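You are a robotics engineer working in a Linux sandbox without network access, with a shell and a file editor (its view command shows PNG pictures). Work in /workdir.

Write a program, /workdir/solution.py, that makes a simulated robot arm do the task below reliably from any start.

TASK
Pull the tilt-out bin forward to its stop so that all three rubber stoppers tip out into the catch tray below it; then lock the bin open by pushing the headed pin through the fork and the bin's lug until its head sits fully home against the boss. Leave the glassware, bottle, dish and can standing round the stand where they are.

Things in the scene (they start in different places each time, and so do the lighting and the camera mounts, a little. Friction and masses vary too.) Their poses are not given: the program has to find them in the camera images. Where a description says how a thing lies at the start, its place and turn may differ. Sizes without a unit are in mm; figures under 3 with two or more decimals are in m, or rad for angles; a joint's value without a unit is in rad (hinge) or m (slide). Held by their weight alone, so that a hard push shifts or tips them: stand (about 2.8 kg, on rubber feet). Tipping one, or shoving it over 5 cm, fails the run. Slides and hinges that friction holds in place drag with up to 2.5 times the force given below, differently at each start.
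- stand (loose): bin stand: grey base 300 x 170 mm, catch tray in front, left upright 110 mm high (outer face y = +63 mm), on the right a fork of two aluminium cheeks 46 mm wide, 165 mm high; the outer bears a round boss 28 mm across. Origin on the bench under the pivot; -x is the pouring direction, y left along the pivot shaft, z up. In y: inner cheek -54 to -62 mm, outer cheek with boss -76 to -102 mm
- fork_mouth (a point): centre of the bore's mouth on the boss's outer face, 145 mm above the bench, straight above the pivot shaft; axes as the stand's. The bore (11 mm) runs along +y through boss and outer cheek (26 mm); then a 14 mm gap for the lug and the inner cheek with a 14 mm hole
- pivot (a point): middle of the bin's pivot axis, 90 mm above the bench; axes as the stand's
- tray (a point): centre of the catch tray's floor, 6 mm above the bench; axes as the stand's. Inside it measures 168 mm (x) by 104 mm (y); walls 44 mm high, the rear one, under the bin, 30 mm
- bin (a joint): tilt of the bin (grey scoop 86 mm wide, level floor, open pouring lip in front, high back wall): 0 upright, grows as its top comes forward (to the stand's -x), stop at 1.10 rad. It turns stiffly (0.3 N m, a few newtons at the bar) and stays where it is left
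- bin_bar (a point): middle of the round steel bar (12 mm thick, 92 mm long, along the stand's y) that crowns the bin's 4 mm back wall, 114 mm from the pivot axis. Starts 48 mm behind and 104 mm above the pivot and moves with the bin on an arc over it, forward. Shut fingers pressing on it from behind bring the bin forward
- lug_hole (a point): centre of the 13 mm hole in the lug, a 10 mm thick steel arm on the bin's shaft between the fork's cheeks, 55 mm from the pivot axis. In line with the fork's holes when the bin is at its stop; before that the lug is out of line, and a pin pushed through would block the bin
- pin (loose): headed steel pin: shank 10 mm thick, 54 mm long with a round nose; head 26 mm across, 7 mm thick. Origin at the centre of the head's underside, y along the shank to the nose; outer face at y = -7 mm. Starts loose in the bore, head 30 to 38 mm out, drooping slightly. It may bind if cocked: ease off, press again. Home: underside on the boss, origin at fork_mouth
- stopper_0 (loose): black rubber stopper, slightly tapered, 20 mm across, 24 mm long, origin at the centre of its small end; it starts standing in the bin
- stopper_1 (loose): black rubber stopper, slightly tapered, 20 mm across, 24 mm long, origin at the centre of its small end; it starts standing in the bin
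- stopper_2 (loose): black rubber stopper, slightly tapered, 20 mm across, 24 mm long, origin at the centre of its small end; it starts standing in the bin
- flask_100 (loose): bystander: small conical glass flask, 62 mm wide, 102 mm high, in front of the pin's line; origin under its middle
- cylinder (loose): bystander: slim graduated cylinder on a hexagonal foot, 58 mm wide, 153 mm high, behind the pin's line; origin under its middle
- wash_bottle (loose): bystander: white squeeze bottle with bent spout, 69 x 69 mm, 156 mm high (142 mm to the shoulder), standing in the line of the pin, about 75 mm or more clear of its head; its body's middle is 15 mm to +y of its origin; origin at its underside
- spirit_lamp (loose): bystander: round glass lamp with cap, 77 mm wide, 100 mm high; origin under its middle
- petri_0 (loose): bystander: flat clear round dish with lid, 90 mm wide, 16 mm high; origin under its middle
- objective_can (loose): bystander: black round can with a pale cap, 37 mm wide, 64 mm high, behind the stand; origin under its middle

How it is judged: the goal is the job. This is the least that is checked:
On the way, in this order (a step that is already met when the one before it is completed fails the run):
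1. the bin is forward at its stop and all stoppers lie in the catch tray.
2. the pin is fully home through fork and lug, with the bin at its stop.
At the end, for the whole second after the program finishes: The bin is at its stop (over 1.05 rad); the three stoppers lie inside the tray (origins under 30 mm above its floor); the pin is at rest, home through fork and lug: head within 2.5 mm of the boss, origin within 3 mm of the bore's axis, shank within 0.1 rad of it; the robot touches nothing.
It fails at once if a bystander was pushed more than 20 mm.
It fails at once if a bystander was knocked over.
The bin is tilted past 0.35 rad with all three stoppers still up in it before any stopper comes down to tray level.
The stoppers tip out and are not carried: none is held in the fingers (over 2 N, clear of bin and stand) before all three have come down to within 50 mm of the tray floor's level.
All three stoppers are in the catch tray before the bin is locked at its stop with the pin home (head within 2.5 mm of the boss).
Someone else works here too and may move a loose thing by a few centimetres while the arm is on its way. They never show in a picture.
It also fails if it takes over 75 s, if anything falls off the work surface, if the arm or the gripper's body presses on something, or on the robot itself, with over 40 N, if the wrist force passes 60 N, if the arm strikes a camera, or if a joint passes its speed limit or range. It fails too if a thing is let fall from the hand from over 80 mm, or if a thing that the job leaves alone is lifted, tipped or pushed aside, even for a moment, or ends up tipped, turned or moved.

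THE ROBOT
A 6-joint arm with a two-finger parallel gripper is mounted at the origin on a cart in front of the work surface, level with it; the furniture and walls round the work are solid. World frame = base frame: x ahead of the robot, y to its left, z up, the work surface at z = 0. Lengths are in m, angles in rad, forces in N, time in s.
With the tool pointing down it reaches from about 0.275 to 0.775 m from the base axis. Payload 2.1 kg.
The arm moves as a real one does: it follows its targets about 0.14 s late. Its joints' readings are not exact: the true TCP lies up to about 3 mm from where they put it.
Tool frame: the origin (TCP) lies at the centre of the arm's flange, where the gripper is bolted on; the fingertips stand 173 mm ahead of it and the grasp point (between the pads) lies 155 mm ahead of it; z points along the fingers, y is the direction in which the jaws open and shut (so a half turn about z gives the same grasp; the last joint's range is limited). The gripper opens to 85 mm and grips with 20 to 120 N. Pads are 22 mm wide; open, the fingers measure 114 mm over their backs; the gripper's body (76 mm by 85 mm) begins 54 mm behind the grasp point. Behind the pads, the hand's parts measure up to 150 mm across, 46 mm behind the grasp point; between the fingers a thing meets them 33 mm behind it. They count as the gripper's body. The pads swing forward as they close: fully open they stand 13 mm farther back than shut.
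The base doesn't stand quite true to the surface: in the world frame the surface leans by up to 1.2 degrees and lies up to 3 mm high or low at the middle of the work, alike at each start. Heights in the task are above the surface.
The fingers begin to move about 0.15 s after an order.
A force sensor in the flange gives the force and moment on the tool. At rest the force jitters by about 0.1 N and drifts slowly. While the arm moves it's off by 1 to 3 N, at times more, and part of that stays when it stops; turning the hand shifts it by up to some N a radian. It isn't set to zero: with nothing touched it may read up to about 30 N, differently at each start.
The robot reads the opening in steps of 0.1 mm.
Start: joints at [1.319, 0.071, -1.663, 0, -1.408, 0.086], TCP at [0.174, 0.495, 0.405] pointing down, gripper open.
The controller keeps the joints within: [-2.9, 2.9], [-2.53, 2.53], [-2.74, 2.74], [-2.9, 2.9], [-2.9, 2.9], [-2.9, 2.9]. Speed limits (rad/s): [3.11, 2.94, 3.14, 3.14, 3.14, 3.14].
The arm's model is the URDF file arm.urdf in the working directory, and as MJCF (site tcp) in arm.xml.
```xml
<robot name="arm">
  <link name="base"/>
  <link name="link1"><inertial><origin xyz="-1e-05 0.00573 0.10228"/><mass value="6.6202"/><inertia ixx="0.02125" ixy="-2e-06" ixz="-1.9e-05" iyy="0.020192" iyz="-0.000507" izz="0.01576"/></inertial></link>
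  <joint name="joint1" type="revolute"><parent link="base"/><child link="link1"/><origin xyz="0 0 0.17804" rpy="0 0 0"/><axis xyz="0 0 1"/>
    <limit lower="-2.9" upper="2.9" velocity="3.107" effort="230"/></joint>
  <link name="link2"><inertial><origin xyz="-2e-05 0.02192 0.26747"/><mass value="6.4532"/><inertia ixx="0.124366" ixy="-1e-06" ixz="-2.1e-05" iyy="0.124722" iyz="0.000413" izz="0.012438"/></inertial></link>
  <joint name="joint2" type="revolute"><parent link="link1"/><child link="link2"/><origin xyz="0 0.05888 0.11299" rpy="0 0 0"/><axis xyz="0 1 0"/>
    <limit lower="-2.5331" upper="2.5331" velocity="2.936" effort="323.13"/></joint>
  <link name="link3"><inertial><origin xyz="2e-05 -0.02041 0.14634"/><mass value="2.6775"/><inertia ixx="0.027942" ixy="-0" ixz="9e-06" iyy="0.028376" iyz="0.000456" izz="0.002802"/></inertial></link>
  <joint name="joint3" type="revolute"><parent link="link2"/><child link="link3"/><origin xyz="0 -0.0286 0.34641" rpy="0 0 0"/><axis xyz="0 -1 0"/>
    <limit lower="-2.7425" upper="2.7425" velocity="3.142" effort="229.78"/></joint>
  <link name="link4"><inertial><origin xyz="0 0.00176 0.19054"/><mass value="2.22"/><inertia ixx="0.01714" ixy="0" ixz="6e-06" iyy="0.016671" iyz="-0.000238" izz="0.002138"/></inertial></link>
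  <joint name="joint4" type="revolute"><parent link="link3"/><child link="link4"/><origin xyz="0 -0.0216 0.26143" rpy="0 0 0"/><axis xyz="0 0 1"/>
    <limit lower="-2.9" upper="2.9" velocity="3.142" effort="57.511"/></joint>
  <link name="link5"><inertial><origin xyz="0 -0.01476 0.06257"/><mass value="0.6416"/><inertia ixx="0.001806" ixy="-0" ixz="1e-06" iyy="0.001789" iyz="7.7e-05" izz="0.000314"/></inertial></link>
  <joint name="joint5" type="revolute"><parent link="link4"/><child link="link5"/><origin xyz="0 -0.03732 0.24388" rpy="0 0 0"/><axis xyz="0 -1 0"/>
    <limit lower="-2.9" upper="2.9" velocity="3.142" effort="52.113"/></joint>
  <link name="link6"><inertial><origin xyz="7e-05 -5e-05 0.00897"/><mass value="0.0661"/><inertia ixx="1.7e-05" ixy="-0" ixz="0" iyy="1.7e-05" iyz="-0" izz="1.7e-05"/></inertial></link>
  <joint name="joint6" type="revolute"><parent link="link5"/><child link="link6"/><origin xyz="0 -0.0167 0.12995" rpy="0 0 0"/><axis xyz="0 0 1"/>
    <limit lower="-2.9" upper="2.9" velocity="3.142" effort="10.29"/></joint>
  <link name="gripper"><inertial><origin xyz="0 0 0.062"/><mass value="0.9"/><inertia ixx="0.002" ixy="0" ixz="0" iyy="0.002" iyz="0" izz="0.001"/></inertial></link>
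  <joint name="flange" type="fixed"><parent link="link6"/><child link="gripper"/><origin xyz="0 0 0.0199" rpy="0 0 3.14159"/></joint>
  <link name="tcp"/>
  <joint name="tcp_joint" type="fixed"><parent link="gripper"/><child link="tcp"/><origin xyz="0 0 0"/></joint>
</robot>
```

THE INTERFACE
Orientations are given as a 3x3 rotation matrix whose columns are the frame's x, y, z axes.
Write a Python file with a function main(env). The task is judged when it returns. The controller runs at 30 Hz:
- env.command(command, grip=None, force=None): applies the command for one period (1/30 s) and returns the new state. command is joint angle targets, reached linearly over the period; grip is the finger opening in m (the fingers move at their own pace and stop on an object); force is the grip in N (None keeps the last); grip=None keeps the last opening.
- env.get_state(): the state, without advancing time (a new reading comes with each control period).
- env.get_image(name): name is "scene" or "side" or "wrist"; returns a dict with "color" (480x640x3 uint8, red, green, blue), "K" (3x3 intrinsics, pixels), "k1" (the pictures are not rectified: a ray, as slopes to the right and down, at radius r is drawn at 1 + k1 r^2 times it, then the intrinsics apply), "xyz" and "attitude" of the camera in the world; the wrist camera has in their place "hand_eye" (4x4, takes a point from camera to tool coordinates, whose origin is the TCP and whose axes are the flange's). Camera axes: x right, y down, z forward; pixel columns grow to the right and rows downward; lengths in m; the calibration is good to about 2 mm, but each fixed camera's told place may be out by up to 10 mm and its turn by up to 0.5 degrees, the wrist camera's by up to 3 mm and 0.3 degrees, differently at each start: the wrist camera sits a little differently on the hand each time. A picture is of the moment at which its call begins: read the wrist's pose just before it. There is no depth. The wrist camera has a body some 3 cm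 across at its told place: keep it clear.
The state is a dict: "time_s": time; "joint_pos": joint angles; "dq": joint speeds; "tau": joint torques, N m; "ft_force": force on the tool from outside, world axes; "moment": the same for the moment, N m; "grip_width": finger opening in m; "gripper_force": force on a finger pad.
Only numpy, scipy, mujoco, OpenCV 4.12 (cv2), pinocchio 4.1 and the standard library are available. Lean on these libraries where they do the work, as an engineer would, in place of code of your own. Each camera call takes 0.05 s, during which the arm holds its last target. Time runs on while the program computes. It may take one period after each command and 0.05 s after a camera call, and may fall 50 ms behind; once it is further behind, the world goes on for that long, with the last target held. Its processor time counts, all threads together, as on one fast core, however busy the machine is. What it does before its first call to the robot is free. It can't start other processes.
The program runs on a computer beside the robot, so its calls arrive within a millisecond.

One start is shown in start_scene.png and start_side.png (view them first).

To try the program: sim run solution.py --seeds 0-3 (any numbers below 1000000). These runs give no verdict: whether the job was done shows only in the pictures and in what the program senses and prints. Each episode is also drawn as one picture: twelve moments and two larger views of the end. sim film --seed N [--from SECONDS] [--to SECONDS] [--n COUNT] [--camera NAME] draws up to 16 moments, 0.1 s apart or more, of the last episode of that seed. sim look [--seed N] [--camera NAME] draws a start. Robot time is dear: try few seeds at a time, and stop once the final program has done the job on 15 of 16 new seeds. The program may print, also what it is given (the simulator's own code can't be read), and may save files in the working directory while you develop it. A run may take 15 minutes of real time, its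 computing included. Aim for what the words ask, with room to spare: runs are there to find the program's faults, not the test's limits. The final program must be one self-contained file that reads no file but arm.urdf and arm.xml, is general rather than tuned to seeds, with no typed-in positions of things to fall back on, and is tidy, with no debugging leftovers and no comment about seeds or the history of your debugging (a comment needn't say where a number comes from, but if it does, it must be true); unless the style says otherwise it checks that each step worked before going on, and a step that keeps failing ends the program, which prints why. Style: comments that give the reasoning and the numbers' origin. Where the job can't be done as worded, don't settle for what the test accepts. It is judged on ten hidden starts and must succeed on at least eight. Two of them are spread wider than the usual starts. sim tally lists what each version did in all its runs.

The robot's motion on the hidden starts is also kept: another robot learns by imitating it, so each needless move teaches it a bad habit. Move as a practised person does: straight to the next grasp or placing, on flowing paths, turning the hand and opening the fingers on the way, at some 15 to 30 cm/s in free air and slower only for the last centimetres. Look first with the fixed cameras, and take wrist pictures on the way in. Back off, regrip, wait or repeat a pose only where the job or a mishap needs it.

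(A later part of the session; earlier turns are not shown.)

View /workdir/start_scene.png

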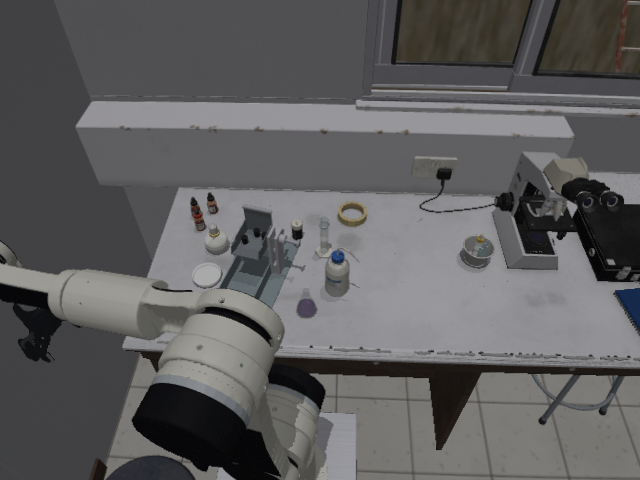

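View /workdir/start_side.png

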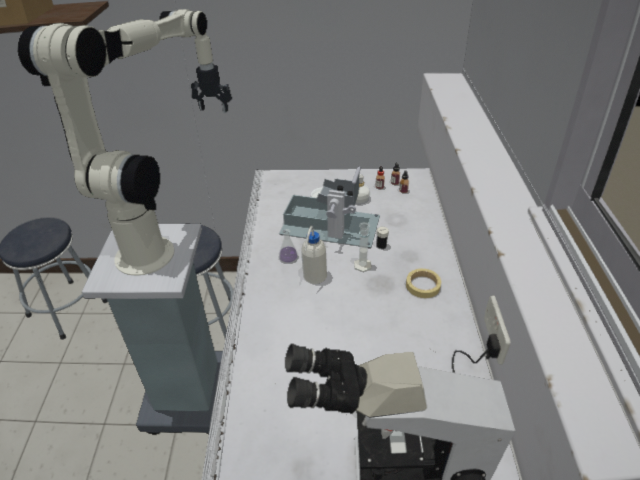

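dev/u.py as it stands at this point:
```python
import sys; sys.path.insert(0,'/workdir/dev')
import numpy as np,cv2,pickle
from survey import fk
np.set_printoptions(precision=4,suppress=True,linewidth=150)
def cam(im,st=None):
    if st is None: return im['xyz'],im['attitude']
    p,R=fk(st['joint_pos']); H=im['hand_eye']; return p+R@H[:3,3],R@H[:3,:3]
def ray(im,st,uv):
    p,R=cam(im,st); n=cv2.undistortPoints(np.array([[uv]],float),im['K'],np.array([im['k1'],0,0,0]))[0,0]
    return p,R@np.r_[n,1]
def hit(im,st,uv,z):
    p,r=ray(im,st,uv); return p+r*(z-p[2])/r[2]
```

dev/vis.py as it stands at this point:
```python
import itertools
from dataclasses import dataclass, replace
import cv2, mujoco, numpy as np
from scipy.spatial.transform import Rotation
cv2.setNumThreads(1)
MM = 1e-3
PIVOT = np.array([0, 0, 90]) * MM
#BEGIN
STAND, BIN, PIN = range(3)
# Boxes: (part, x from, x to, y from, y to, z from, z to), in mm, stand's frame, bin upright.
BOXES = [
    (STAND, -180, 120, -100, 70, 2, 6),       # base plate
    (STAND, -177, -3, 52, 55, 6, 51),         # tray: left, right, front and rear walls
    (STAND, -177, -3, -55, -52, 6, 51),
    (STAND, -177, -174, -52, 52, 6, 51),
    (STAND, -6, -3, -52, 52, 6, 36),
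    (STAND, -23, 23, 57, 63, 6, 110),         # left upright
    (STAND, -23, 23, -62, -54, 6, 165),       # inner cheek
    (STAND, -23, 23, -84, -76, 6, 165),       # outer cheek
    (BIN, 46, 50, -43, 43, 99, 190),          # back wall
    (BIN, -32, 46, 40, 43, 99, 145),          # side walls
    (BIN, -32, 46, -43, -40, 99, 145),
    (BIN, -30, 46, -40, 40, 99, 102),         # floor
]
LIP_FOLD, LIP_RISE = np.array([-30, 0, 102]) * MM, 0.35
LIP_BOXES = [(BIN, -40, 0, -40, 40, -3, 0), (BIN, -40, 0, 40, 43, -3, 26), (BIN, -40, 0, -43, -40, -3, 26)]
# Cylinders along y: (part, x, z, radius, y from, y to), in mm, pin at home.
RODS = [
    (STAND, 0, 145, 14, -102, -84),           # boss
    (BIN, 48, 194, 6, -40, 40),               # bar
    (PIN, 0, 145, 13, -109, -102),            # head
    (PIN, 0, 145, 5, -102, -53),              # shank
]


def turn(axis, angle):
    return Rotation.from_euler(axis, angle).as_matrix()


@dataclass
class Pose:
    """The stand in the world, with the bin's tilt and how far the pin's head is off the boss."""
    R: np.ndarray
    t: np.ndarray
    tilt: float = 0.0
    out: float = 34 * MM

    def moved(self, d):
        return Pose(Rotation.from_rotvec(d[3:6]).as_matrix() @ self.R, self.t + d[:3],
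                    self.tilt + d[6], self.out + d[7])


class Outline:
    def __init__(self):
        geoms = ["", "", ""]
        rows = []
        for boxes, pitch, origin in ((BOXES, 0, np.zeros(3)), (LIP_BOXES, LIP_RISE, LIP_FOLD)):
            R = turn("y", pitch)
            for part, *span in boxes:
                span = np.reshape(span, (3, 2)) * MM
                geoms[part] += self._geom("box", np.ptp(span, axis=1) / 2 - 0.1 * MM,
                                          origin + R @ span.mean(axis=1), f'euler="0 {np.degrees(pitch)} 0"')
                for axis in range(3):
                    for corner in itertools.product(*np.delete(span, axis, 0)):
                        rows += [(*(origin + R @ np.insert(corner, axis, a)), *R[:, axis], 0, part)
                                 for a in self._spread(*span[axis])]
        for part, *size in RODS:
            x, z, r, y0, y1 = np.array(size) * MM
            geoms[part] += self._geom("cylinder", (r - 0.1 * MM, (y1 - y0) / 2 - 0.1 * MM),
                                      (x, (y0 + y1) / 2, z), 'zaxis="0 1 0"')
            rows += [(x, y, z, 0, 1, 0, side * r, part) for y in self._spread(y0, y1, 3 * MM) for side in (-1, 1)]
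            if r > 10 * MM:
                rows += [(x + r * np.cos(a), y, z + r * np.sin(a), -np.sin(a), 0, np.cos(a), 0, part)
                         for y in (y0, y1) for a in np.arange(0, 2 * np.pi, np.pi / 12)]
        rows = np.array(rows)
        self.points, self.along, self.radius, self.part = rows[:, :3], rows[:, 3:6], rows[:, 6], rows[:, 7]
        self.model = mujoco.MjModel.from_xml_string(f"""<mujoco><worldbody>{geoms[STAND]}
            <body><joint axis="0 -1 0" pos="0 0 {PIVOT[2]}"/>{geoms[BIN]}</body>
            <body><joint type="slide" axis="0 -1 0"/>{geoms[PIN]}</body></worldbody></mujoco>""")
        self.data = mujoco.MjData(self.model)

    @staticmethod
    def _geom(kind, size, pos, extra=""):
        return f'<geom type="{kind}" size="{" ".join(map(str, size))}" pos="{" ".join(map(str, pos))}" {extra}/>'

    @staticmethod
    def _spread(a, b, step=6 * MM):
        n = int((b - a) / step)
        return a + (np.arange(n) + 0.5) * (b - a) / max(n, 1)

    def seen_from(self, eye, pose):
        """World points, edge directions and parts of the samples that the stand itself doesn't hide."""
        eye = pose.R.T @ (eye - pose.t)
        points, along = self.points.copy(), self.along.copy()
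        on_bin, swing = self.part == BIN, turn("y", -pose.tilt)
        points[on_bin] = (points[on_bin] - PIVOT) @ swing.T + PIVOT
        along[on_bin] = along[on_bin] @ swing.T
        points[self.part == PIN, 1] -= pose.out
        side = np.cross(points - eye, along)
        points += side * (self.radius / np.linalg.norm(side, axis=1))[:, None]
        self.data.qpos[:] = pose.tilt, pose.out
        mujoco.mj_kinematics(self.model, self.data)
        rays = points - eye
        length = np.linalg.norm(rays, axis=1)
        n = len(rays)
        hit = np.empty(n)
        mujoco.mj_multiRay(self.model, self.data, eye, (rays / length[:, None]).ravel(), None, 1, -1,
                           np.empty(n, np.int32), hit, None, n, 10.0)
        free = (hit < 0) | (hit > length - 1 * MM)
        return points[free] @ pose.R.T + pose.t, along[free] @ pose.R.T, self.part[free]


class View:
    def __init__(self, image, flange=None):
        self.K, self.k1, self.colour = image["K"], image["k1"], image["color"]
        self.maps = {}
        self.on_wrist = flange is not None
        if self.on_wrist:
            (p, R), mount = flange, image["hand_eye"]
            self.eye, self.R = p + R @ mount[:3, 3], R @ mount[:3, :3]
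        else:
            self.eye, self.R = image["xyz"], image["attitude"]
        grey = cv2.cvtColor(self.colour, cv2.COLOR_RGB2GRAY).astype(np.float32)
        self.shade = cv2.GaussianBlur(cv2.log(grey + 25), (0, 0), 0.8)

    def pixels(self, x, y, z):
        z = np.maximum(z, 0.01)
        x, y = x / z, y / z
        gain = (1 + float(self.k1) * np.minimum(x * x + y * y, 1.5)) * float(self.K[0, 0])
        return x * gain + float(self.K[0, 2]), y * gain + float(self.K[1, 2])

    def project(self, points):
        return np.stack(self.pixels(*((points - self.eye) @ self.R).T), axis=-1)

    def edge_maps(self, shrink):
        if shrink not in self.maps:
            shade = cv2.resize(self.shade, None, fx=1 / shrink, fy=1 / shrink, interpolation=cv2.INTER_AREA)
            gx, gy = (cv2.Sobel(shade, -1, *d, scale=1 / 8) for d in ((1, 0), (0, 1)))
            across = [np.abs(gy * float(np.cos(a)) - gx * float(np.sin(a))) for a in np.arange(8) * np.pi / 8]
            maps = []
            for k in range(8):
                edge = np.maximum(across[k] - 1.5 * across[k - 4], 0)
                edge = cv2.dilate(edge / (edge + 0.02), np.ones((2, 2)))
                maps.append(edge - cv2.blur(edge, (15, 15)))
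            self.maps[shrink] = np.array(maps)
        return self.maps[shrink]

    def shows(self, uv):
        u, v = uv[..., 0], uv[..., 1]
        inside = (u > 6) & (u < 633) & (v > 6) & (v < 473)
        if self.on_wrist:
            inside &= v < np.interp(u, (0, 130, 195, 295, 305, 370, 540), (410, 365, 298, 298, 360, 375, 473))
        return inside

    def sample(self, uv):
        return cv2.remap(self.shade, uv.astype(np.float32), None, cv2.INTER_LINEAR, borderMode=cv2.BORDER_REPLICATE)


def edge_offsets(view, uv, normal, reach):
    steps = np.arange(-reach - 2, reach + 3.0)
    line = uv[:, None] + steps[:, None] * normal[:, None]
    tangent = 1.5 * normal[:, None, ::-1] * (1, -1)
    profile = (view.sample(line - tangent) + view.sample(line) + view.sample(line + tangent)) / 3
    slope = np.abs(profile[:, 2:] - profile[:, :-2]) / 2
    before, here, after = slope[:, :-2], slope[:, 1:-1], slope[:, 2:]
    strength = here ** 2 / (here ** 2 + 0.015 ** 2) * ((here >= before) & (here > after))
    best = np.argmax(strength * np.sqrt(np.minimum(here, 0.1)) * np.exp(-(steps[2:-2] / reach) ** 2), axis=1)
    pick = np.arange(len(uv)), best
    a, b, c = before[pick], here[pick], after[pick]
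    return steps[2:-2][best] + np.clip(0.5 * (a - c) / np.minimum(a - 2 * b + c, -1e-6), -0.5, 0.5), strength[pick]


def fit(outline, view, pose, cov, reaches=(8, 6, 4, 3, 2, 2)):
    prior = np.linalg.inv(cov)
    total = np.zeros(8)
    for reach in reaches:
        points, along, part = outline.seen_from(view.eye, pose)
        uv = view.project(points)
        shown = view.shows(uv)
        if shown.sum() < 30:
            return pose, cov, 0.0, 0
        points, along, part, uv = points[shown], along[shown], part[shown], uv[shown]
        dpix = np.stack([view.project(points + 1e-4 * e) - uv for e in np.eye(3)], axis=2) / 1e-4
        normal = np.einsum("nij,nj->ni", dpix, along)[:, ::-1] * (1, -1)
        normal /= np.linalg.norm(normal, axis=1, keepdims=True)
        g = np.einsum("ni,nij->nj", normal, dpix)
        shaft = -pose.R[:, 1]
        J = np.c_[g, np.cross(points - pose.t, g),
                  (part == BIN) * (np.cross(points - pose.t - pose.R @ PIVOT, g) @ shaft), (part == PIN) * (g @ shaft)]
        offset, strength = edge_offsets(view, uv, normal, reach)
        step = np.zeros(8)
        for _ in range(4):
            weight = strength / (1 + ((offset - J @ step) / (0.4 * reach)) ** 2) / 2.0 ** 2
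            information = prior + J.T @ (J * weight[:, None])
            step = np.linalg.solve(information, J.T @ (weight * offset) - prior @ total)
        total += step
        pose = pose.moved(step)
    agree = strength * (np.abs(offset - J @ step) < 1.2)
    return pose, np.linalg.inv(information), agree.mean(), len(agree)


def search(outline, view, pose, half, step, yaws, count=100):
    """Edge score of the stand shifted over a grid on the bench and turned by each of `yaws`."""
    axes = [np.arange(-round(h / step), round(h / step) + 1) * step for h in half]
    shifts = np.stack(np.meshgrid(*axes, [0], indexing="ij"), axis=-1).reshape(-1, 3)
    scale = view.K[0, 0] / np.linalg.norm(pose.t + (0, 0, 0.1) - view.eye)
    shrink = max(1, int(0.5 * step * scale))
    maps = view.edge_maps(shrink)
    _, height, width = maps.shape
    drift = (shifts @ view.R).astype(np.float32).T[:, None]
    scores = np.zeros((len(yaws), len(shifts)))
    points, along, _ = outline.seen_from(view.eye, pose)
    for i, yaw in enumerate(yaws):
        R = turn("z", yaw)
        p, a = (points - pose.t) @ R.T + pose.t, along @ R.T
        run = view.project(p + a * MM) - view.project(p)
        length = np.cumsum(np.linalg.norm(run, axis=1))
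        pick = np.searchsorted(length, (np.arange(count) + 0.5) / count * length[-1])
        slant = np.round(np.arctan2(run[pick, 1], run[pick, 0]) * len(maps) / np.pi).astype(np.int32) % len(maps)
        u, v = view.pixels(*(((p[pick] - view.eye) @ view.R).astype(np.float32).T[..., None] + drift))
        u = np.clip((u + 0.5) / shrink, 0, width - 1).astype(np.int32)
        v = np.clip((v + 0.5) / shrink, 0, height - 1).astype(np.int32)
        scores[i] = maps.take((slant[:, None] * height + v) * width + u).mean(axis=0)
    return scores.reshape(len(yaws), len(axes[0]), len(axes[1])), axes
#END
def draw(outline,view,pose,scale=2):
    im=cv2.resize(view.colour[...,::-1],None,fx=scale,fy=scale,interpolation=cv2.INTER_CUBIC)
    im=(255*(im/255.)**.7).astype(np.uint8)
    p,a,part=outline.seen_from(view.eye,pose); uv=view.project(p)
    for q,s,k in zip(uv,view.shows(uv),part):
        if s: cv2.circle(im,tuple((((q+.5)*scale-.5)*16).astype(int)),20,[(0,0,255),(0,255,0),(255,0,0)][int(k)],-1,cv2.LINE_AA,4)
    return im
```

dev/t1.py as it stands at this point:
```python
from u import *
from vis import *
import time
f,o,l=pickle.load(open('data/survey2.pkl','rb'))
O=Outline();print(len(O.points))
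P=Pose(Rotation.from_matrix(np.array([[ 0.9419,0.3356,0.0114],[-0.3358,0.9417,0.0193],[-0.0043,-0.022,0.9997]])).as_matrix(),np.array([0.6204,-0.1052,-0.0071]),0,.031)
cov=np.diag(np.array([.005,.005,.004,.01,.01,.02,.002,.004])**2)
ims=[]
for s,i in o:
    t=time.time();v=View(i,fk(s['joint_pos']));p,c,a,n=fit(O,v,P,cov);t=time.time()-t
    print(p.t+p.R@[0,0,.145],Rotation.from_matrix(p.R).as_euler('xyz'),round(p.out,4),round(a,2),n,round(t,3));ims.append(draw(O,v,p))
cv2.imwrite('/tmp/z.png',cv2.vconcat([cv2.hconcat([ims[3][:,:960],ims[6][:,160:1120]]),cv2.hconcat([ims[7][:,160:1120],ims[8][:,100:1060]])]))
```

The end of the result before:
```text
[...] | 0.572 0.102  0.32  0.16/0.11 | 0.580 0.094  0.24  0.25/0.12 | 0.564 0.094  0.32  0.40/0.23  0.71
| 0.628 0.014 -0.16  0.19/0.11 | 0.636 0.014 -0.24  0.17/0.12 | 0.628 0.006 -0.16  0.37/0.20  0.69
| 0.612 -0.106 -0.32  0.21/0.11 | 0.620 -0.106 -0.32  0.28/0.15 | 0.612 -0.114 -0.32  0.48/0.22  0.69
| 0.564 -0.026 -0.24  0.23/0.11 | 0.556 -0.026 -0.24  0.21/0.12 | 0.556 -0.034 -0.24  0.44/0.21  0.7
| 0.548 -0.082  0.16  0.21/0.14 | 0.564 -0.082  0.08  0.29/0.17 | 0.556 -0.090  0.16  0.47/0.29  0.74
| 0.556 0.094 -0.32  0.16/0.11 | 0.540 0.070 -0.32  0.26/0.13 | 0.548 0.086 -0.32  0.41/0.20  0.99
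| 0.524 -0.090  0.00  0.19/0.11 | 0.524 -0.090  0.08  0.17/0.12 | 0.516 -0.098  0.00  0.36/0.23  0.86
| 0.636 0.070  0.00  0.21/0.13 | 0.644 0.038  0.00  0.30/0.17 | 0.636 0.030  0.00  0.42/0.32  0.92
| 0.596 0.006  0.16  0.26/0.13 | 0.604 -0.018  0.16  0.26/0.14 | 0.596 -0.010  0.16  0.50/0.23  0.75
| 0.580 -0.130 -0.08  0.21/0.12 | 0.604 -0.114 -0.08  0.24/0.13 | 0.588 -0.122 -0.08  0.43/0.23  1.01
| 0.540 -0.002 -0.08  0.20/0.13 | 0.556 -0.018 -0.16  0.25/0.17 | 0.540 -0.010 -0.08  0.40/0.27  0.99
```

```bash
cd /workdir; python - <<'E'
v=open('dev/vis.py').read(); v=v[v.index('#BEGIN')+7:v.index('#END')]
head='''import itertools
from collections import deque
from dataclasses import dataclass, replace

import cv2
import mujoco
import numpy as np
from scipy.interpolate import PchipInterpolator
from scipy.ndimage import maximum_filter
from scipy.spatial.transform import Rotation

MM = 1e-3
DT = 1 / 30
PIVOT = np.array([0, 0, 90]) * MM
STOP = 1.10
HEAD_AT_HOME = -109 * MM
BORE_HEIGHT = 145 * MM
REACH = 173 * MM
'''
tail='''

class Failure(Exception):
    pass


def spread(xy, z, lean, yaw, tilt, out):
    return np.diag(np.square([xy, xy, z, lean, lean, yaw, tilt, out]))


def best_pose(pose, scores, axes, yaws):
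    k, i, j = np.unravel_index(scores.argmax(), scores.shape)
    return replace(pose, R=turn("z", yaws[k]) @ pose.R, t=pose.t + (axes[0][i], axes[1][j], 0))


class Tracker:
    def __init__(self, env):
        self.env, self.outline = env, Outline()
        self.pose = Pose(np.eye(3), np.zeros(3))
        self.cov, self.confirmed = None, False

    def locate(self):
        views = [View(self.env.get_image(name)) for name in ("scene", "side")]
        middle = replace(self.pose, R=np.eye(3), t=np.array([0.58, 0.03, 0]))
        yaws = np.arange(-7, 8) * 0.09
        found = [search(self.outline, view, middle, (0.2, 0.35), 10 * MM, yaws, 80) for view in views]
        both = sum(maximum_filter(scores, (1, 3, 3)) for scores, _ in found)
        rough = best_pose(middle, both, found[0][1], yaws)
        fits = []
        for view in views:
            yaws = np.arange(-2, 3) * 0.04
            near = best_pose(rough, *search(self.outline, view, rough, (24 * MM, 24 * MM), 3 * MM, yaws), yaws)
            fits.append(near)
        print("locate", both.max().round(2), [f.t.round(3) for f in fits])
        self.pose = replace(rough, R=Rotation.from_matrix([f.R for f in fits]).mean().as_matrix(),
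                            t=np.mean([f.t for f in fits], axis=0))
        self.cov, self.confirmed = spread(15 * MM, 4 * MM, 0.012, 0.04, 0.005, 3 * MM), False

    def update(self, view):
        cov = self.cov + spread(1.5 * MM, 1 * MM, 0.002, 0.004, 0.002, 0.5 * MM)
        pose, new_cov, agree, n = fit(self.outline, view, self.pose, cov)
        a0 = agree
        if agree < 0.45 or not self.confirmed:
            yaws = np.arange(-4, 5) * 0.05
            guess = best_pose(self.pose, *search(self.outline, view, self.pose, (65 * MM, 65 * MM), 5 * MM, yaws), yaws)
            other = fit(self.outline, view, guess, cov + spread(10 * MM, 0, 0, 0.04, 0, 0))
            if other[2] * other[3] > agree * n:
                pose, new_cov, agree, n = other
        self.confirmed = agree > 0.4 and n > 150
        print("  fit %.2f %.2f %d" % (a0, agree, n), ((pose.t + pose.R @ (0, 0, .145)) / MM).round(1), Rotation.from_matrix(pose.R).as_euler("xyz").round(3), "%.3f %.1f" % (pose.tilt, pose.out / MM), "t=%.2f" % self.env.get_state()["time_s"])
        if self.confirmed:
            self.pose, self.cov = pose, new_cov


HAND_DOWN = np.array([[0, 1, 0], [1, 0, 0], [0, 0, -1.0]])


class Path:
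    def __init__(self, waypoints):
        poses = np.array([np.r_[tip, lean] for tip, lean, _ in waypoints])
        speeds = np.array([speed for *_, speed in waypoints])
        metric = np.array([1, 1, 1, 0.15, 0.15, 0.15])
        knots = np.r_[0, np.cumsum(np.linalg.norm(np.diff(poses, axis=0) * metric, axis=1) + 1e-6)]
        self.curve, self.knots = PchipInterpolator(knots, poses), knots
        s = np.linspace(0, knots[-1], int(knots[-1] / (0.5 * MM)) + 3)
        d1, d2 = self.curve(s, 1) * metric, self.curve(s, 2) * metric
        stretch = np.maximum(np.linalg.norm(d1, axis=1), 1e-3)
        bend = np.linalg.norm(np.cross(d1[:, :3], d2[:, :3]), axis=1) / stretch ** 3
        ds = (stretch[1:] + stretch[:-1]) / 2 * s[1]
        accel = 0.7
        v2 = np.minimum(speeds[np.searchsorted(knots, s).clip(1, len(knots) - 1)] ** 2, accel / (bend + 1e-6))
        v2[[0, -1]] = 0
        gain = 2 * accel * np.r_[0, np.cumsum(ds)]
        v2 = np.minimum(np.minimum.accumulate(v2 - gain) + gain, np.minimum.accumulate((v2 + gain)[::-1])[::-1] - gain)
        v = np.sqrt(np.maximum(v2, 0))
        self.s, self.times = s, np.r_[0, np.cumsum(2 * ds / (v[1:] + v[:-1]))]

    def at(self, time):
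        s = np.interp(time, self.times, self.s)
        pose = self.curve(s)
        return pose[:3], pose[3:], np.interp(s, self.knots, np.arange(len(self.knots)))


class Arm:
    def __init__(self, tracker):
        self.env, self.tracker = tracker.env, tracker
        self.model = mujoco.MjModel.from_xml_path("arm.xml")
        self.data = mujoco.MjData(self.model)
        self.state = self.env.get_state()
        self.q = np.array(self.state["joint_pos"])
        self.forces = deque([self.state["ft_force"]], maxlen=30)
        self.frames = None
        self.looked = -np.inf

    def flange(self, q):
        self.data.qpos[:] = q
        mujoco.mj_kinematics(self.model, self.data)
        return self.data.site_xpos[0].copy(), self.data.site_xmat[0].reshape(3, 3).copy()

    def joints_for(self, p, R):
        q, J = self.q.copy(), np.zeros((6, 6))
        for _ in range(4):
            at, attitude = self.flange(q)
            error = np.r_[p - at, Rotation.from_matrix(R @ attitude.T).as_rotvec()]
            mujoco.mj_comPos(self.model, self.data)
            mujoco.mj_jacSite(self.model, self.data, J[:3], J[3:], 0)
            q += np.linalg.solve(J.T @ J + 1e-5 * np.eye(6), J.T @ error)
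        if np.linalg.norm(error) > 2 * MM or np.any(np.abs(q) > self.model.jnt_range[:, 1] - 0.02):
            raise Failure("the path leaves the arm's reach")
        return self.q + (q - self.q) / max(1, np.abs(q - self.q).max() / (2.0 * DT))

    def frame(self):
        return Rotation.from_rotvec(self.frames[1, 3:]).as_matrix(), self.frames[1, :3]

    def stand(self):
        pose = self.tracker.pose
        return np.r_[pose.t, Rotation.from_matrix(pose.R).as_rotvec()]

    def in_stand(self, q):
        (p, attitude), (R, t) = self.flange(q), self.frame()
        return R.T @ (p + REACH * attitude[:, 2] - t), Rotation.from_matrix(R.T @ attitude @ HAND_DOWN.T).as_rotvec()

    def tip(self):
        return self.in_stand(self.state["joint_pos"])[0]

    def force(self, count=1):
        return self.frame()[0].T @ np.mean(list(self.forces)[-count:], axis=0)

    def send(self):
        self.state = self.env.command(self.q, grip=0.0, force=60)
        self.forces.append(self.state["ft_force"])

    def wait(self, seconds):
        for _ in range(round(seconds / DT)):
            self.send()

    def picture(self):
        self.state = self.env.get_state()
        self.looked = self.state["time_s"]
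        return View(self.env.get_image("wrist"), self.flange(self.state["joint_pos"]))

    def start(self):
        self.frames = np.array([self.stand()] * 2)
        return self.in_stand(self.q)

    def follow(self, waypoints, watch=(0, 0)):
        path = Path([(*self.start(), 0), *waypoints])
        time = 0.0
        while time < path.times[-1]:
            time += DT
            due = watch[0] < path.at(time)[2] < watch[1] and self.state["time_s"] > self.looked + 0.24
            tip, lean, leg = path.at(time + 0.025 * due)
            self.frames[0] += 0.3 * (self.stand() - self.frames[0])
            self.frames[1] += 0.3 * (self.frames[0] - self.frames[1])
            R, t = self.frame()
            attitude = R @ Rotation.from_rotvec(lean).as_matrix() @ HAND_DOWN
            self.q = self.joints_for(t + R @ tip - REACH * attitude[:, 2], attitude)
            self.send()
            if due:
                self.tracker.update(self.picture())
                time += 0.05
            yield leg

    def move(self, waypoints, watch=(0, 0)):
        for _ in self.follow(waypoints, watch):
            pass


def mm(*xyz):
    return np.array(xyz) * MM


def on_wall(tilt, lean):
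    edge = PIVOT + turn("y", -tilt) @ mm(50, -10, 92)
    return edge + turn("y", -lean) @ mm(7, 0, 0), (0, -lean, 0)


def pull_bin(arm, tracker):
    far = np.linalg.norm((tracker.pose.t + tracker.pose.R @ mm(80, 0, 0))[:2])
    lean0 = np.clip((far - 0.68) / 0.3, 0, 0.4)
    def lean(tilt):
        return np.interp(tilt, (0, 1.0), (lean0, 0.45))
    way = [(mm(-90, 60, 240), (0, -lean0, 0), 0.30), (mm(30, -5, 232), (0, -lean0, 0), 0.22),
           (mm(76, -10, 205), (0, -lean0, 0), 0.15), (mm(73, -10, 183), (0, -lean0, 0), 0.10)]
    way += [(*on_wall(tilt, lean(tilt)), speed) for tilt, speed in
            ((0, .05), (0.2, .1), (0.4, .1), (0.6, .1), (0.8, .1), (0.92, .1), (1.02, .06), (1.1, .012), (1.2, .012))]
    drag = []
    for leg in arm.follow(way, watch=(0.85, 3.5)):
        if leg < 4:
            zero = arm.force(5)
        edge = arm.tip() - turn("y", -0.45) @ mm(7, 0, 0) - PIVOT
        tilt = np.arctan2(50, 92) - np.arctan2(edge[0], edge[2])
        press = (arm.force() - zero) @ (np.cos(tilt), 0, np.sin(tilt))
        if leg > 3: print("pull %.2f %.3f %.1f" % (leg, tilt, press), (arm.force() - zero).round(1))
        if 0.8 < tilt < 1.0:
            drag.append(press)
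        if press > 20 or (tilt > 1.0 and press > np.median(drag) + 5):
            break
    arm.picture()
    tracker.pose = replace(tracker.pose, tilt=STOP)
    tracker.cov = tracker.cov + spread(0, 0, 0, 0, 0.03, 0)


def push_pin(arm, tracker):
    tip, lean = arm.start()
    face = HEAD_AT_HOME - tracker.pose.out - 11 * MM
    up = np.zeros(3)
    way = [(tip + mm(6, -6, 14), lean, 0.15), (mm(-20, -110, 200), np.array(lean) / 4, 0.22),
           ((0, face - 9 * MM, 172 * MM), up, 0.2), ((0, face - 8 * MM, 141 * MM), up, 0.12),
           ((0, face, 136 * MM), up, 0.04), (mm(0, -126, 138), up, 0.035), (mm(0, -113, 138), up, 0.008)]
    for leg in arm.follow(way, watch=(0.9, 4)):
        if leg < 4.8:
            zero = arm.force(4)
        f = arm.force() - zero
        if leg > 4 or leg < 1: print("push %.2f" % leg, (arm.tip() / MM).round(1), f.round(1))
        if -f[1] > 5:
            break
    tip, lean = arm.start()
    tracker.pose = replace(tracker.pose, out=0)
    tracker.cov = tracker.cov + spread(0, 0, 0, 0, 0, 3 * MM)
    for leg in arm.follow([(tip + mm(0, -8, 4), up, 0.1), (tip + mm(0, -14, 60), up, 0.2)], watch=(1, 2)):
        if leg < 1.3: print("back %.2f" % leg, (arm.tip() / MM).round(1), (arm.force() - zero).round(1))
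    arm.wait(0.2)


def main(env):
    cv2.setNumThreads(1)
    tracker = Tracker(env)
    arm = Arm(tracker)
    try:
        tracker.locate()
        pull_bin(arm, tracker)
        push_pin(arm, tracker)
    except Failure as failure:
        print("Stopped:", failure)
'''
open('solution.py','w').write(head+v+tail)
E
cat > dev/mk.sh <<'E'
#!/bin/bash
# solution + recorder -> dev/rec.py
cd /workdir; cat ${1:-solution.py} > dev/rec.py; cat >> dev/rec.py <<'P'

_main=main
def main(env):
    import pickle,os,time
    class Rec:
        log=[];ims=[]
        def get_state(s): return env.get_state()
        def command(s,q,**k):
            st=env.command(q,**k); s.log.append((np.array(q),st)); return st
        def get_image(s,n):
            st=env.get_state(); im=env.get_image(n); s.ims.append((n,st,im)); return im
    r=Rec()
    try: _main(r)
    finally:
        for n in('side','scene'): r.get_image(n)
        name='/workdir/data/run_%d_%d.pkl'%(time.time()%100000,os.getpid()); print(name)
        pickle.dump((r.log,r.ims),open(name,'wb'))
P
E
chmod +x dev/mk.sh; dev/mk.sh; sim run dev/rec.py --seeds 1
```

```text
seed 1: ran (10.37 s, 0.45 s of it while the program computed)
  peaks (forces smoothed over 0.04 s; joint_speed as a share of its limit): {'wrist_N': 22.39, 'joint_speed': 0.36}
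  printed:
    numpy/_core/fromnumeric.py:3860: RuntimeWarning: Mean of empty slice.
      return _methods._mean(a, axis=axis, dtype=dtype,
    numpy/_core/_methods.py:144: RuntimeWarning: invalid value encountered in scalar divide
      ret = ret.dtype.type(ret / rcount)
    locate 0.45 [array([0.623, 0.199, 0.   ]), array([0.632, 0.181, 0.   ])]
      fit 0.19 0.54 561 [619.4 202.1 141.2] [-0.019  0.016  0.307] -0.003 34.0 t=2.20
      fit 0.53 0.53 609 [622.  200.7 137.3] [-0.016  0.018  0.307] -0.003 34.0 t=2.48
      fit 0.63 0.63 652 [623.6 200.7 135.8] [-0.014  0.025  0.304] -0.004 34.0 t=2.77
      fit 0.59 0.59 580 [624.1 200.3 134.5] [-0.013  0.023  0.308] -0.001 34.0 t=3.05
      fit 0.65 0.65 461 [623.6 200.5 135.7] [-0.013  0.021  0.309] 0.001 34.0 t=3.33
    pull 3.13 0.004 0.2 [ 0.2 -0.3  0.6]
    pull 3.26 -0.021 0.2 [0.2 0.1 0.1]
    pull 3.38 -0.042 -0.2 [-0.2  0.5 -0.8]
    pull 3.49 -0.058 -1.1 [-1.1  0.6 -0.3]
    pull 3.61 -0.072 -0.3 [-0.3 -0.  -0.7]
    pull 3.72 -0.084 0.4 [ 0.4 -0.3 -0.3]
    pull 3.83 -0.095 0.6 [ 0.7 -0.3  0.2]
    pull 3.93 -0.106 -0.1 [-0.1  0.3  0.2]
    pull 4.05 -0.116 0.1 [ 0.1 -0.5 -0.4]
    pull 4.19 -0.124 0.5 [ 0.5  0.1 -0.1]
    pull 4.31 -0.129 0.7 [ 0.6  0.4 -0.4]
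    pull 4.41 -0.131 2.8 [ 3.3 -0.1  3.6]
    pull 4.50 -0.131 5.5 [6.5 0.2 7.4]
    pull 4.58 -0.125 6.4 [7.2 0.5 5.3]
    pull 4.66 -0.115 6.5 [7.4 0.9 8. ]
    pull 4.75 -0.103 6.8 [7.7 0.7 8.1]
    pull 4.83 -0.090 7.9 [8.8 0.1 9.3]
    pull 4.93 -0.077 8.3 [ 9.2  0.1 11.5]
    pull 5.03 -0.064 8.9 [ 9.8 -0.1 13.1]
    pull 5.14 -0.051 10.1 [10.9  0.4 15.3]
    pull 5.29 -0.038 10.1 [10.8  0.3 16.8]
    pull 5.43 -0.024 11.8 [12.2  0.2 19.8]
    pull 5.57 -0.009 11.4 [11.6  0.4 20.2]
    pull 5.71 0.011 10.6 [10.4 -0.6 16.7]
    pull 5.85 0.037 9.1 [ 8.7 -1.1 13.2]
    pull 5.99 0.066 9.0 [ 8.2 -0.9 12.8]
    pull 6.14 0.095 8.6 [ 7.5 -0.4 11.6]
    pull 6.29 0.127 6.0 [ 5.1 -1.2  7.9]
    pull 6.43 0.160 5.8 [ 4.9 -2.   5.9]
    pull 6.58 0.192 4.3 [ 3.6 -1.1  3.6]
    pull 6.73 0.224 3.6 [ 3.4 -1.9  1.2]
    pull 6.88 0.255 3.1 [ 3.5 -1.5 -1. ]
    pull 7.03 0.285 3.4 [ 3.6 -0.8  0.1]
    pull 7.18 0.315 3.4 [ 3.8 -0.9 -0.7]
    pull 7.32 0.345 3.5 [ 3.9 -1.  -0.5]
    pull 7.47 0.374 3.6 [ 3.9 -1.4 -0.1]
    pull 7.62 0.404 4.0 [ 4.7 -1.  -0.8]
    pull 7.77 0.434 2.6 [ 3.5 -1.4 -1.4]
    pull 7.92 0.464 2.3 [ 3.3 -1.6 -1.5]
    pull 8.06 0.494 3.2 [ 3.5 -0.6  0.2]
    pull 8.21 0.524 2.7 [ 3.4 -0.5 -0.5]
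    pull 8.36 0.554 2.8 [ 3.2 -0.2  0.1]
    pull 8.51 0.583 2.5 [ 3.1 -0.2 -0. ]
    pull 8.66 0.613 2.7 [ 3.5 -0.3 -0.3]
    pull 8.80 0.642 2.1 [ 2.7 -0.1 -0.1]
    pull 8.95 0.671 1.8 [ 2.4 -0.3 -0.1]
    pull 9.17 0.701 1.7 [ 2.  -1.3  0.2]
    pull 9.42 0.731 1.9 [ 2.  -0.8  0.7]
    pull 9.67 0.760 0.9 [-0.3 -0.5  1.6]
    pull 9.89 0.790 1.5 [ 1.6 -0.6  0.5]
    pull 10.07 0.819 2.1 [2.8 0.3 0.3]
    pull 10.25 0.848 2.8 [ 3.2 -0.4  0.9]
    pull 10.43 0.875 2.0 [ 1.7 -0.4  1.1]
    pull 10.61 0.898 2.1 [ 1.8 -0.1  1.3]
    pull 10.79 0.918 2.5 [2.6 0.7 1.2]
    pull 10.94 0.937 2.1 [ 2.3 -0.1  0.9]
    pull 11.03 0.955 2.4 [ 1.6 -0.8  1.8]
    pull 11.09 0.974 1.8 [ 1.2 -0.1  1.3]
    pull 11.13 0.990 2.0 [ 1.4 -0.4  1.5]
    pull 11.18 1.002 1.7 [ 1.2 -0.8  1.2]
    pull 11.23 1.011 2.4 [ 1.4 -0.8  1.9]
    pull 11.28 1.016 3.5 [-0.2 -0.3  4.3]
    pull 11.33 1.021 4.4 [-1.  -0.7  5.8]
    pull 11.37 1.025 5.1 [-0.5 -0.5  6.2]
    pull 11.42 1.030 5.4 [ 0.  -0.2  6.2]
    pull 11.47 1.036 4.2 [-0.9  0.1  5.4]
    pull 11.52 1.042 4.6 [-0.4  0.   5.5]
    pull 11.56 1.048 4.1 [-1.2 -0.5  5.4]
    pull 11.61 1.051 7.1 [ 0.8 -0.3  7.7]
    push 0.03 [-48.8 -10.  182.1] [ 3.8 -0.4 -1. ]
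    push 0.09 [-48.9 -10.  182.1] [ 3.6 -0.2 -1.4]
    push 0.19 [-49.  -10.  182.2] [ 2.3 -0.1 -2.4]
    push 0.32 [-49.  -10.  182.3] [ 0.9  0.2 -1.8]
    push 0.50 [-49.1 -10.2 182.5] [-1.7  1.1 -1.1]
    push 0.68 [-49.5 -10.4 183.1] [-5.3  0.7 -0.9]
    push 0.84 [-49.7 -10.9 184.4] [-5.  -0.3 -0.7]
      fit 0.55 0.55 421 [623.6 199.6 135.9] [-0.012  0.022  0.306] 1.100 34.0 t=6.07
      fit 0.53 0.53 434 [624.4 199.  135.4] [-0.009  0.022  0.306] 1.104 34.0 t=6.35
      fit 0.70 0.70 289 [624.3 200.1 136.7] [-0.01   0.022  0.307] 1.106 34.0 t=6.63
      fit 0.62 0.62 403 [624.3 200.6 137.8] [-0.011  0.021  0.311] 1.104 33.5 t=6.92
      fit 0.66 0.66 302 [624.8 200.6 138.3] [-0.012  0.022  0.308] 1.104 33.7 t=7.20
    push 4.02 [  -0.  -162.7  152.1] [-0.3  0.3  0.4]
    push 4.20 [  -0.2 -162.4  148.9] [ 0.3 -0.1 -0.5]
    push 4.34 [  -0.3 -162.1  146. ] [ 0.5  0.2 -0.2]
    push 4.46 [  -0.4 -161.8  143.5] [ 0.3 -0.4  0.2]
    push 4.58 [  -0.4 -161.3  141.6] [-0.1  0.1  0.2]
    push 4.69 [  -0.4 -160.7  140.2] [-0.2 -0.  -0.7]
    push 4.81 [  -0.3 -159.9  139.1] [-0.6  0.  -0.5]
    push 4.95 [  -0.2 -158.9  138.3] [ 0.1  0.1 -0.2]
    push 5.03 [-1.000e-01 -1.578e+02  1.376e+02] [-0.1  0.1 -0.3]
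    push 5.07 [-1.000e-01 -1.565e+02  1.368e+02] [-0.3 -1.  -0.4]
    push 5.12 [-1.000e-01 -1.553e+02  1.362e+02] [ 0.  -1.6  0.2]
    push 5.16 [-1.000e-01 -1.542e+02  1.359e+02] [-0.1 -2.4  1.5]
    push 5.21 [-1.000e-01 -1.533e+02  1.358e+02] [-0.  -3.9  2.1]
    push 5.25 [  -0.  -152.3  136. ] [-0.5 -4.4  3.2]
    push 5.29 [ 1.000e-01 -1.513e+02  1.362e+02] [-0.6 -4.2  3. ]
    push 5.33 [ 1.000e-01 -1.502e+02  1.365e+02] [-0.4 -3.4  2.2]
    push 5.37 [ 1.000e-01 -1.491e+02  1.367e+02] [-0.4 -3.7  2.5]
    push 5.41 [ 1.000e-01 -1.479e+02  1.368e+02] [-0.3 -4.4  3.2]
    push 5.46 [ 1.000e-01 -1.467e+02  1.370e+02] [ 0.3 -4.8  3.9]
    push 5.50 [ 1.000e-01 -1.456e+02  1.371e+02] [-0.5 -5.   5. ]
    push 5.54 [   0.2 -144.5  137.3] [-0.7 -5.5  5.3]
    back 0.05 [   0.2 -143.4  137.5] [-0.9 -5.   5.7]
    back 0.16 [   0.2 -142.3  137.7] [-0.3 -2.9  2.9]
    back 0.34 [   0.2 -140.9  137.6] [0.3 0.2 0. ]
    back 0.59 [   0.2 -140.1  137.5] [ 0.2  0.3 -0.4]
    back 0.83 [   0.2 -140.2  137.5] [ 0.7  0.9 -0.9]
      fit 0.65 0.65 327 [624.9 200.2 138.2] [-0.012  0.02   0.306] 1.105 -0.6 t=8.28
    back 1.04 [-1.000e-01 -1.408e+02  1.378e+02] [ 0.2  1.2 -1.2]
    back 1.16 [-1.000e-01 -1.443e+02  1.402e+02] [-0.7  0.3 -0.7]
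    back 1.24 [   0.  -145.6  141.4] [-0.2  0.5 -0.8]
      fit 0.68 0.68 257 [625.  200.3 138.3] [-0.012  0.021  0.305] 1.105 -0.6 t=8.57
    /workdir/data/run_18195_1555.pkl
seed 1 drawn, picture: /workdir/pics/film_21_1.png
1 run
```

```bash
cd /workdir; cat > dev/show.py <<'E'
from u import *
import glob,os
f=sys.argv[1] if len(sys.argv)>1 else max(glob.glob('data/run_*'),key=os.path.getmtime)
log,ims=pickle.load(open(f,'rb'))
L=[]
for n,s,i in ims:
    if n=='wrist':
        a=(255*(i['color'][...,::-1]/255.)**.7).astype(np.uint8).copy();cv2.putText(a,'%.2f'%s['time_s'],(5,470),0,1,(0,255,255),2);L.append(cv2.resize(a,(480,360),interpolation=cv2.INTER_AREA))
while len(L)%4:L.append(L[0]*0)
cv2.imwrite('/tmp/z.png',cv2.vconcat([cv2.hconcat(L[i:i+4]) for i in range(0,len(L),4)]))
E
python dev/show.py
```

View /tmp/z.png

View /workdir/pics/film_21_1.png

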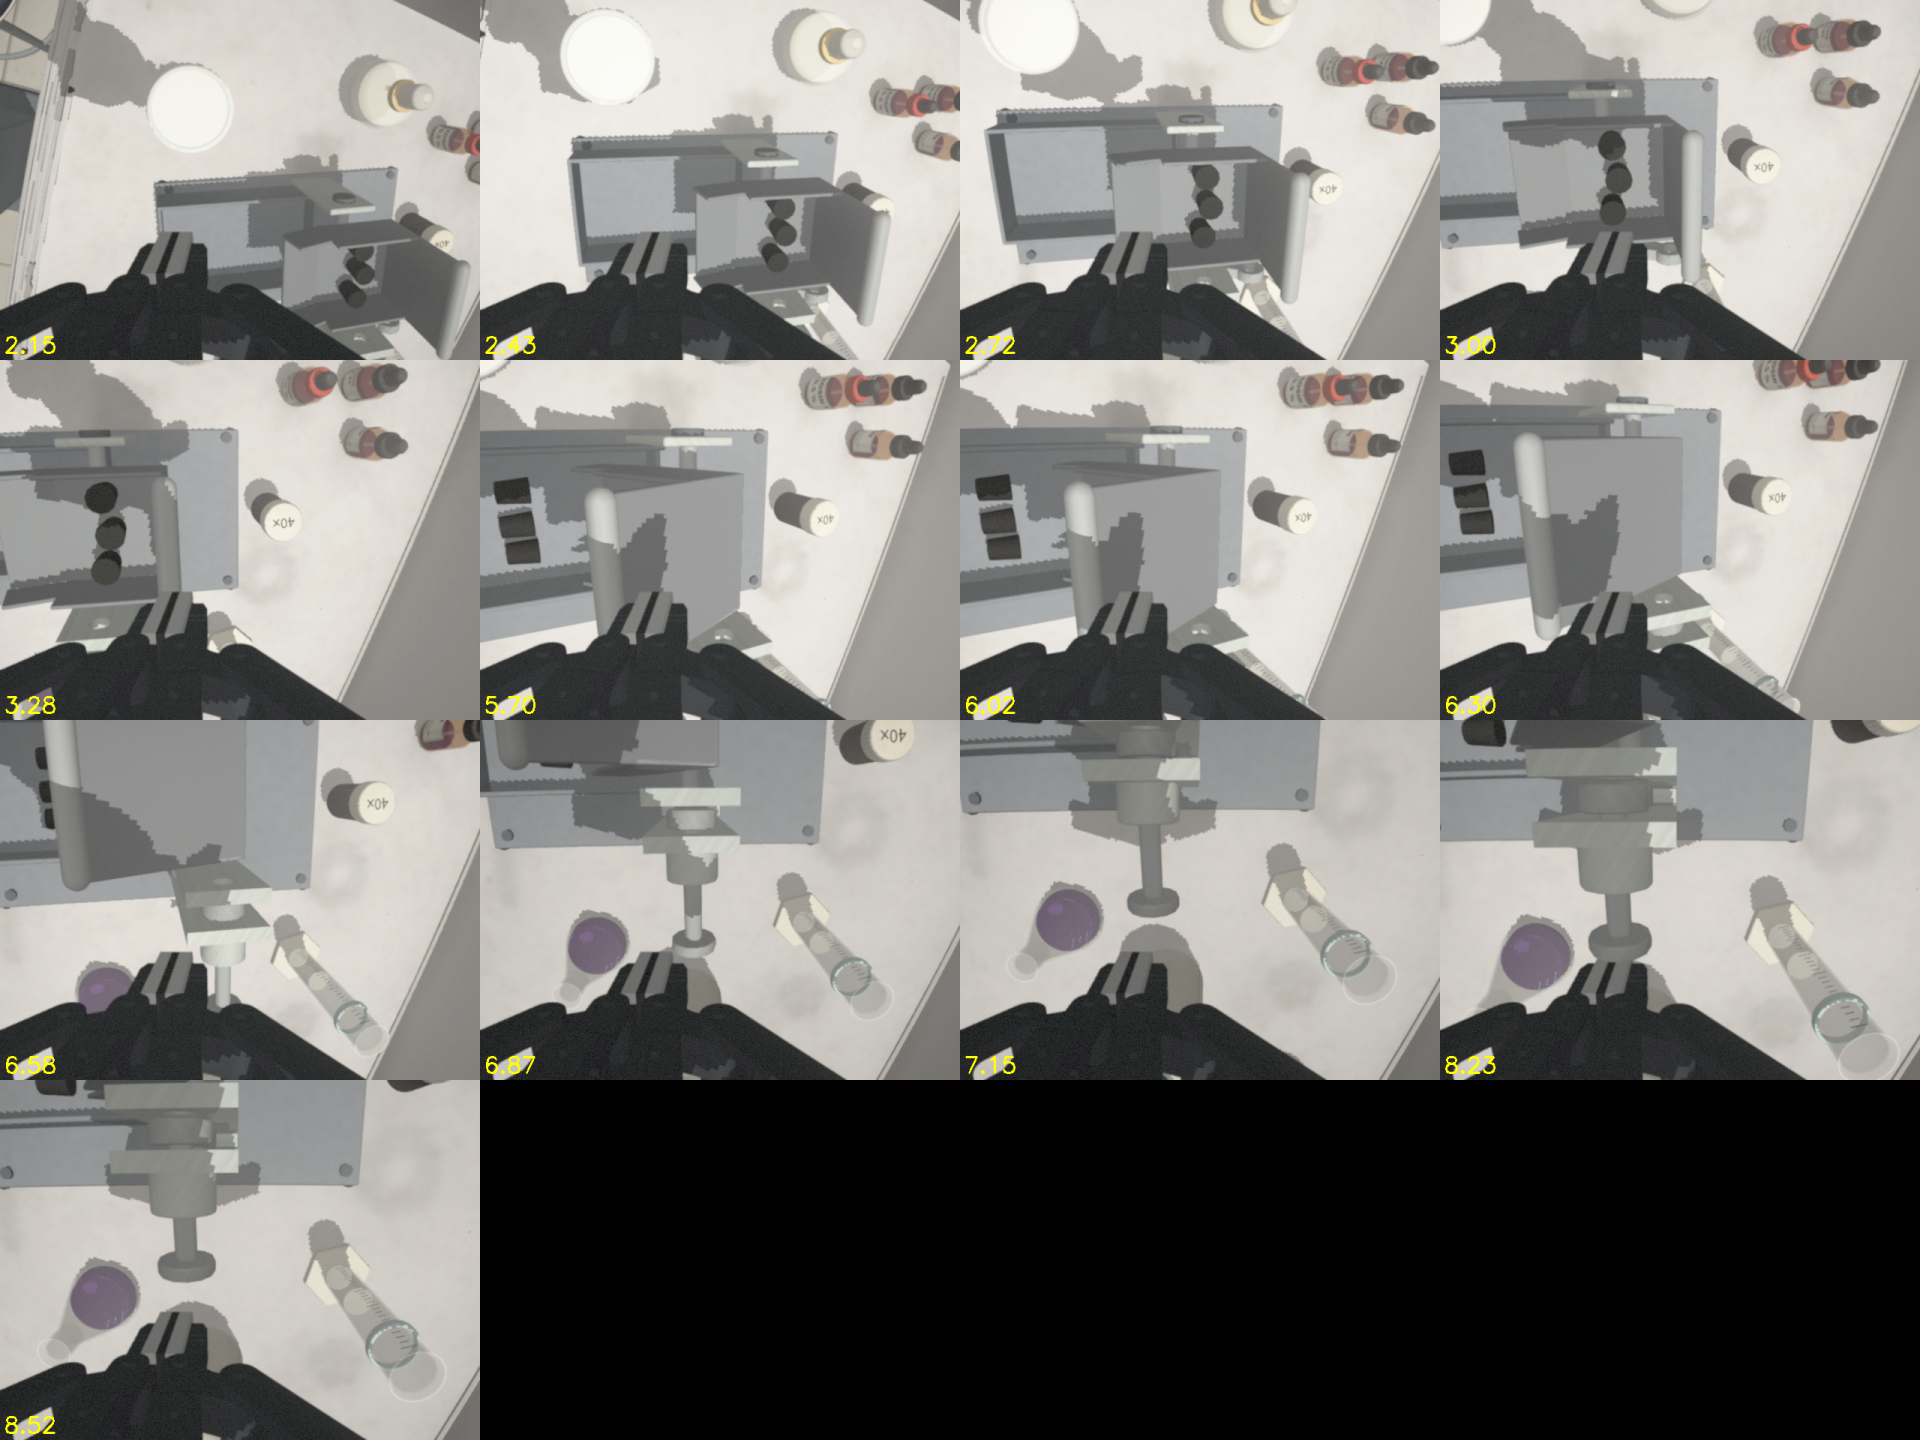

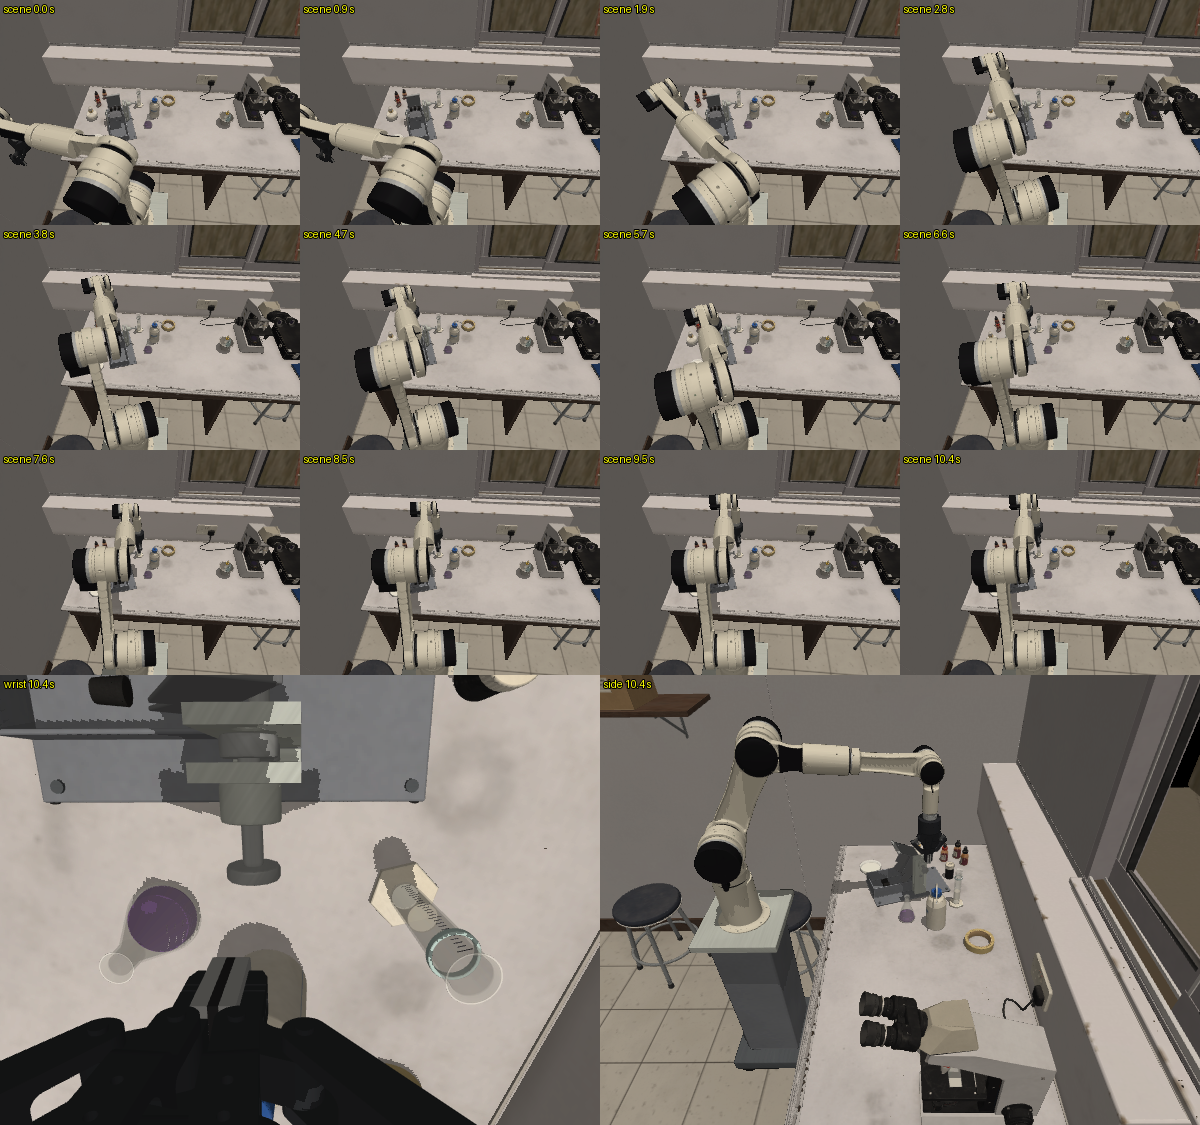

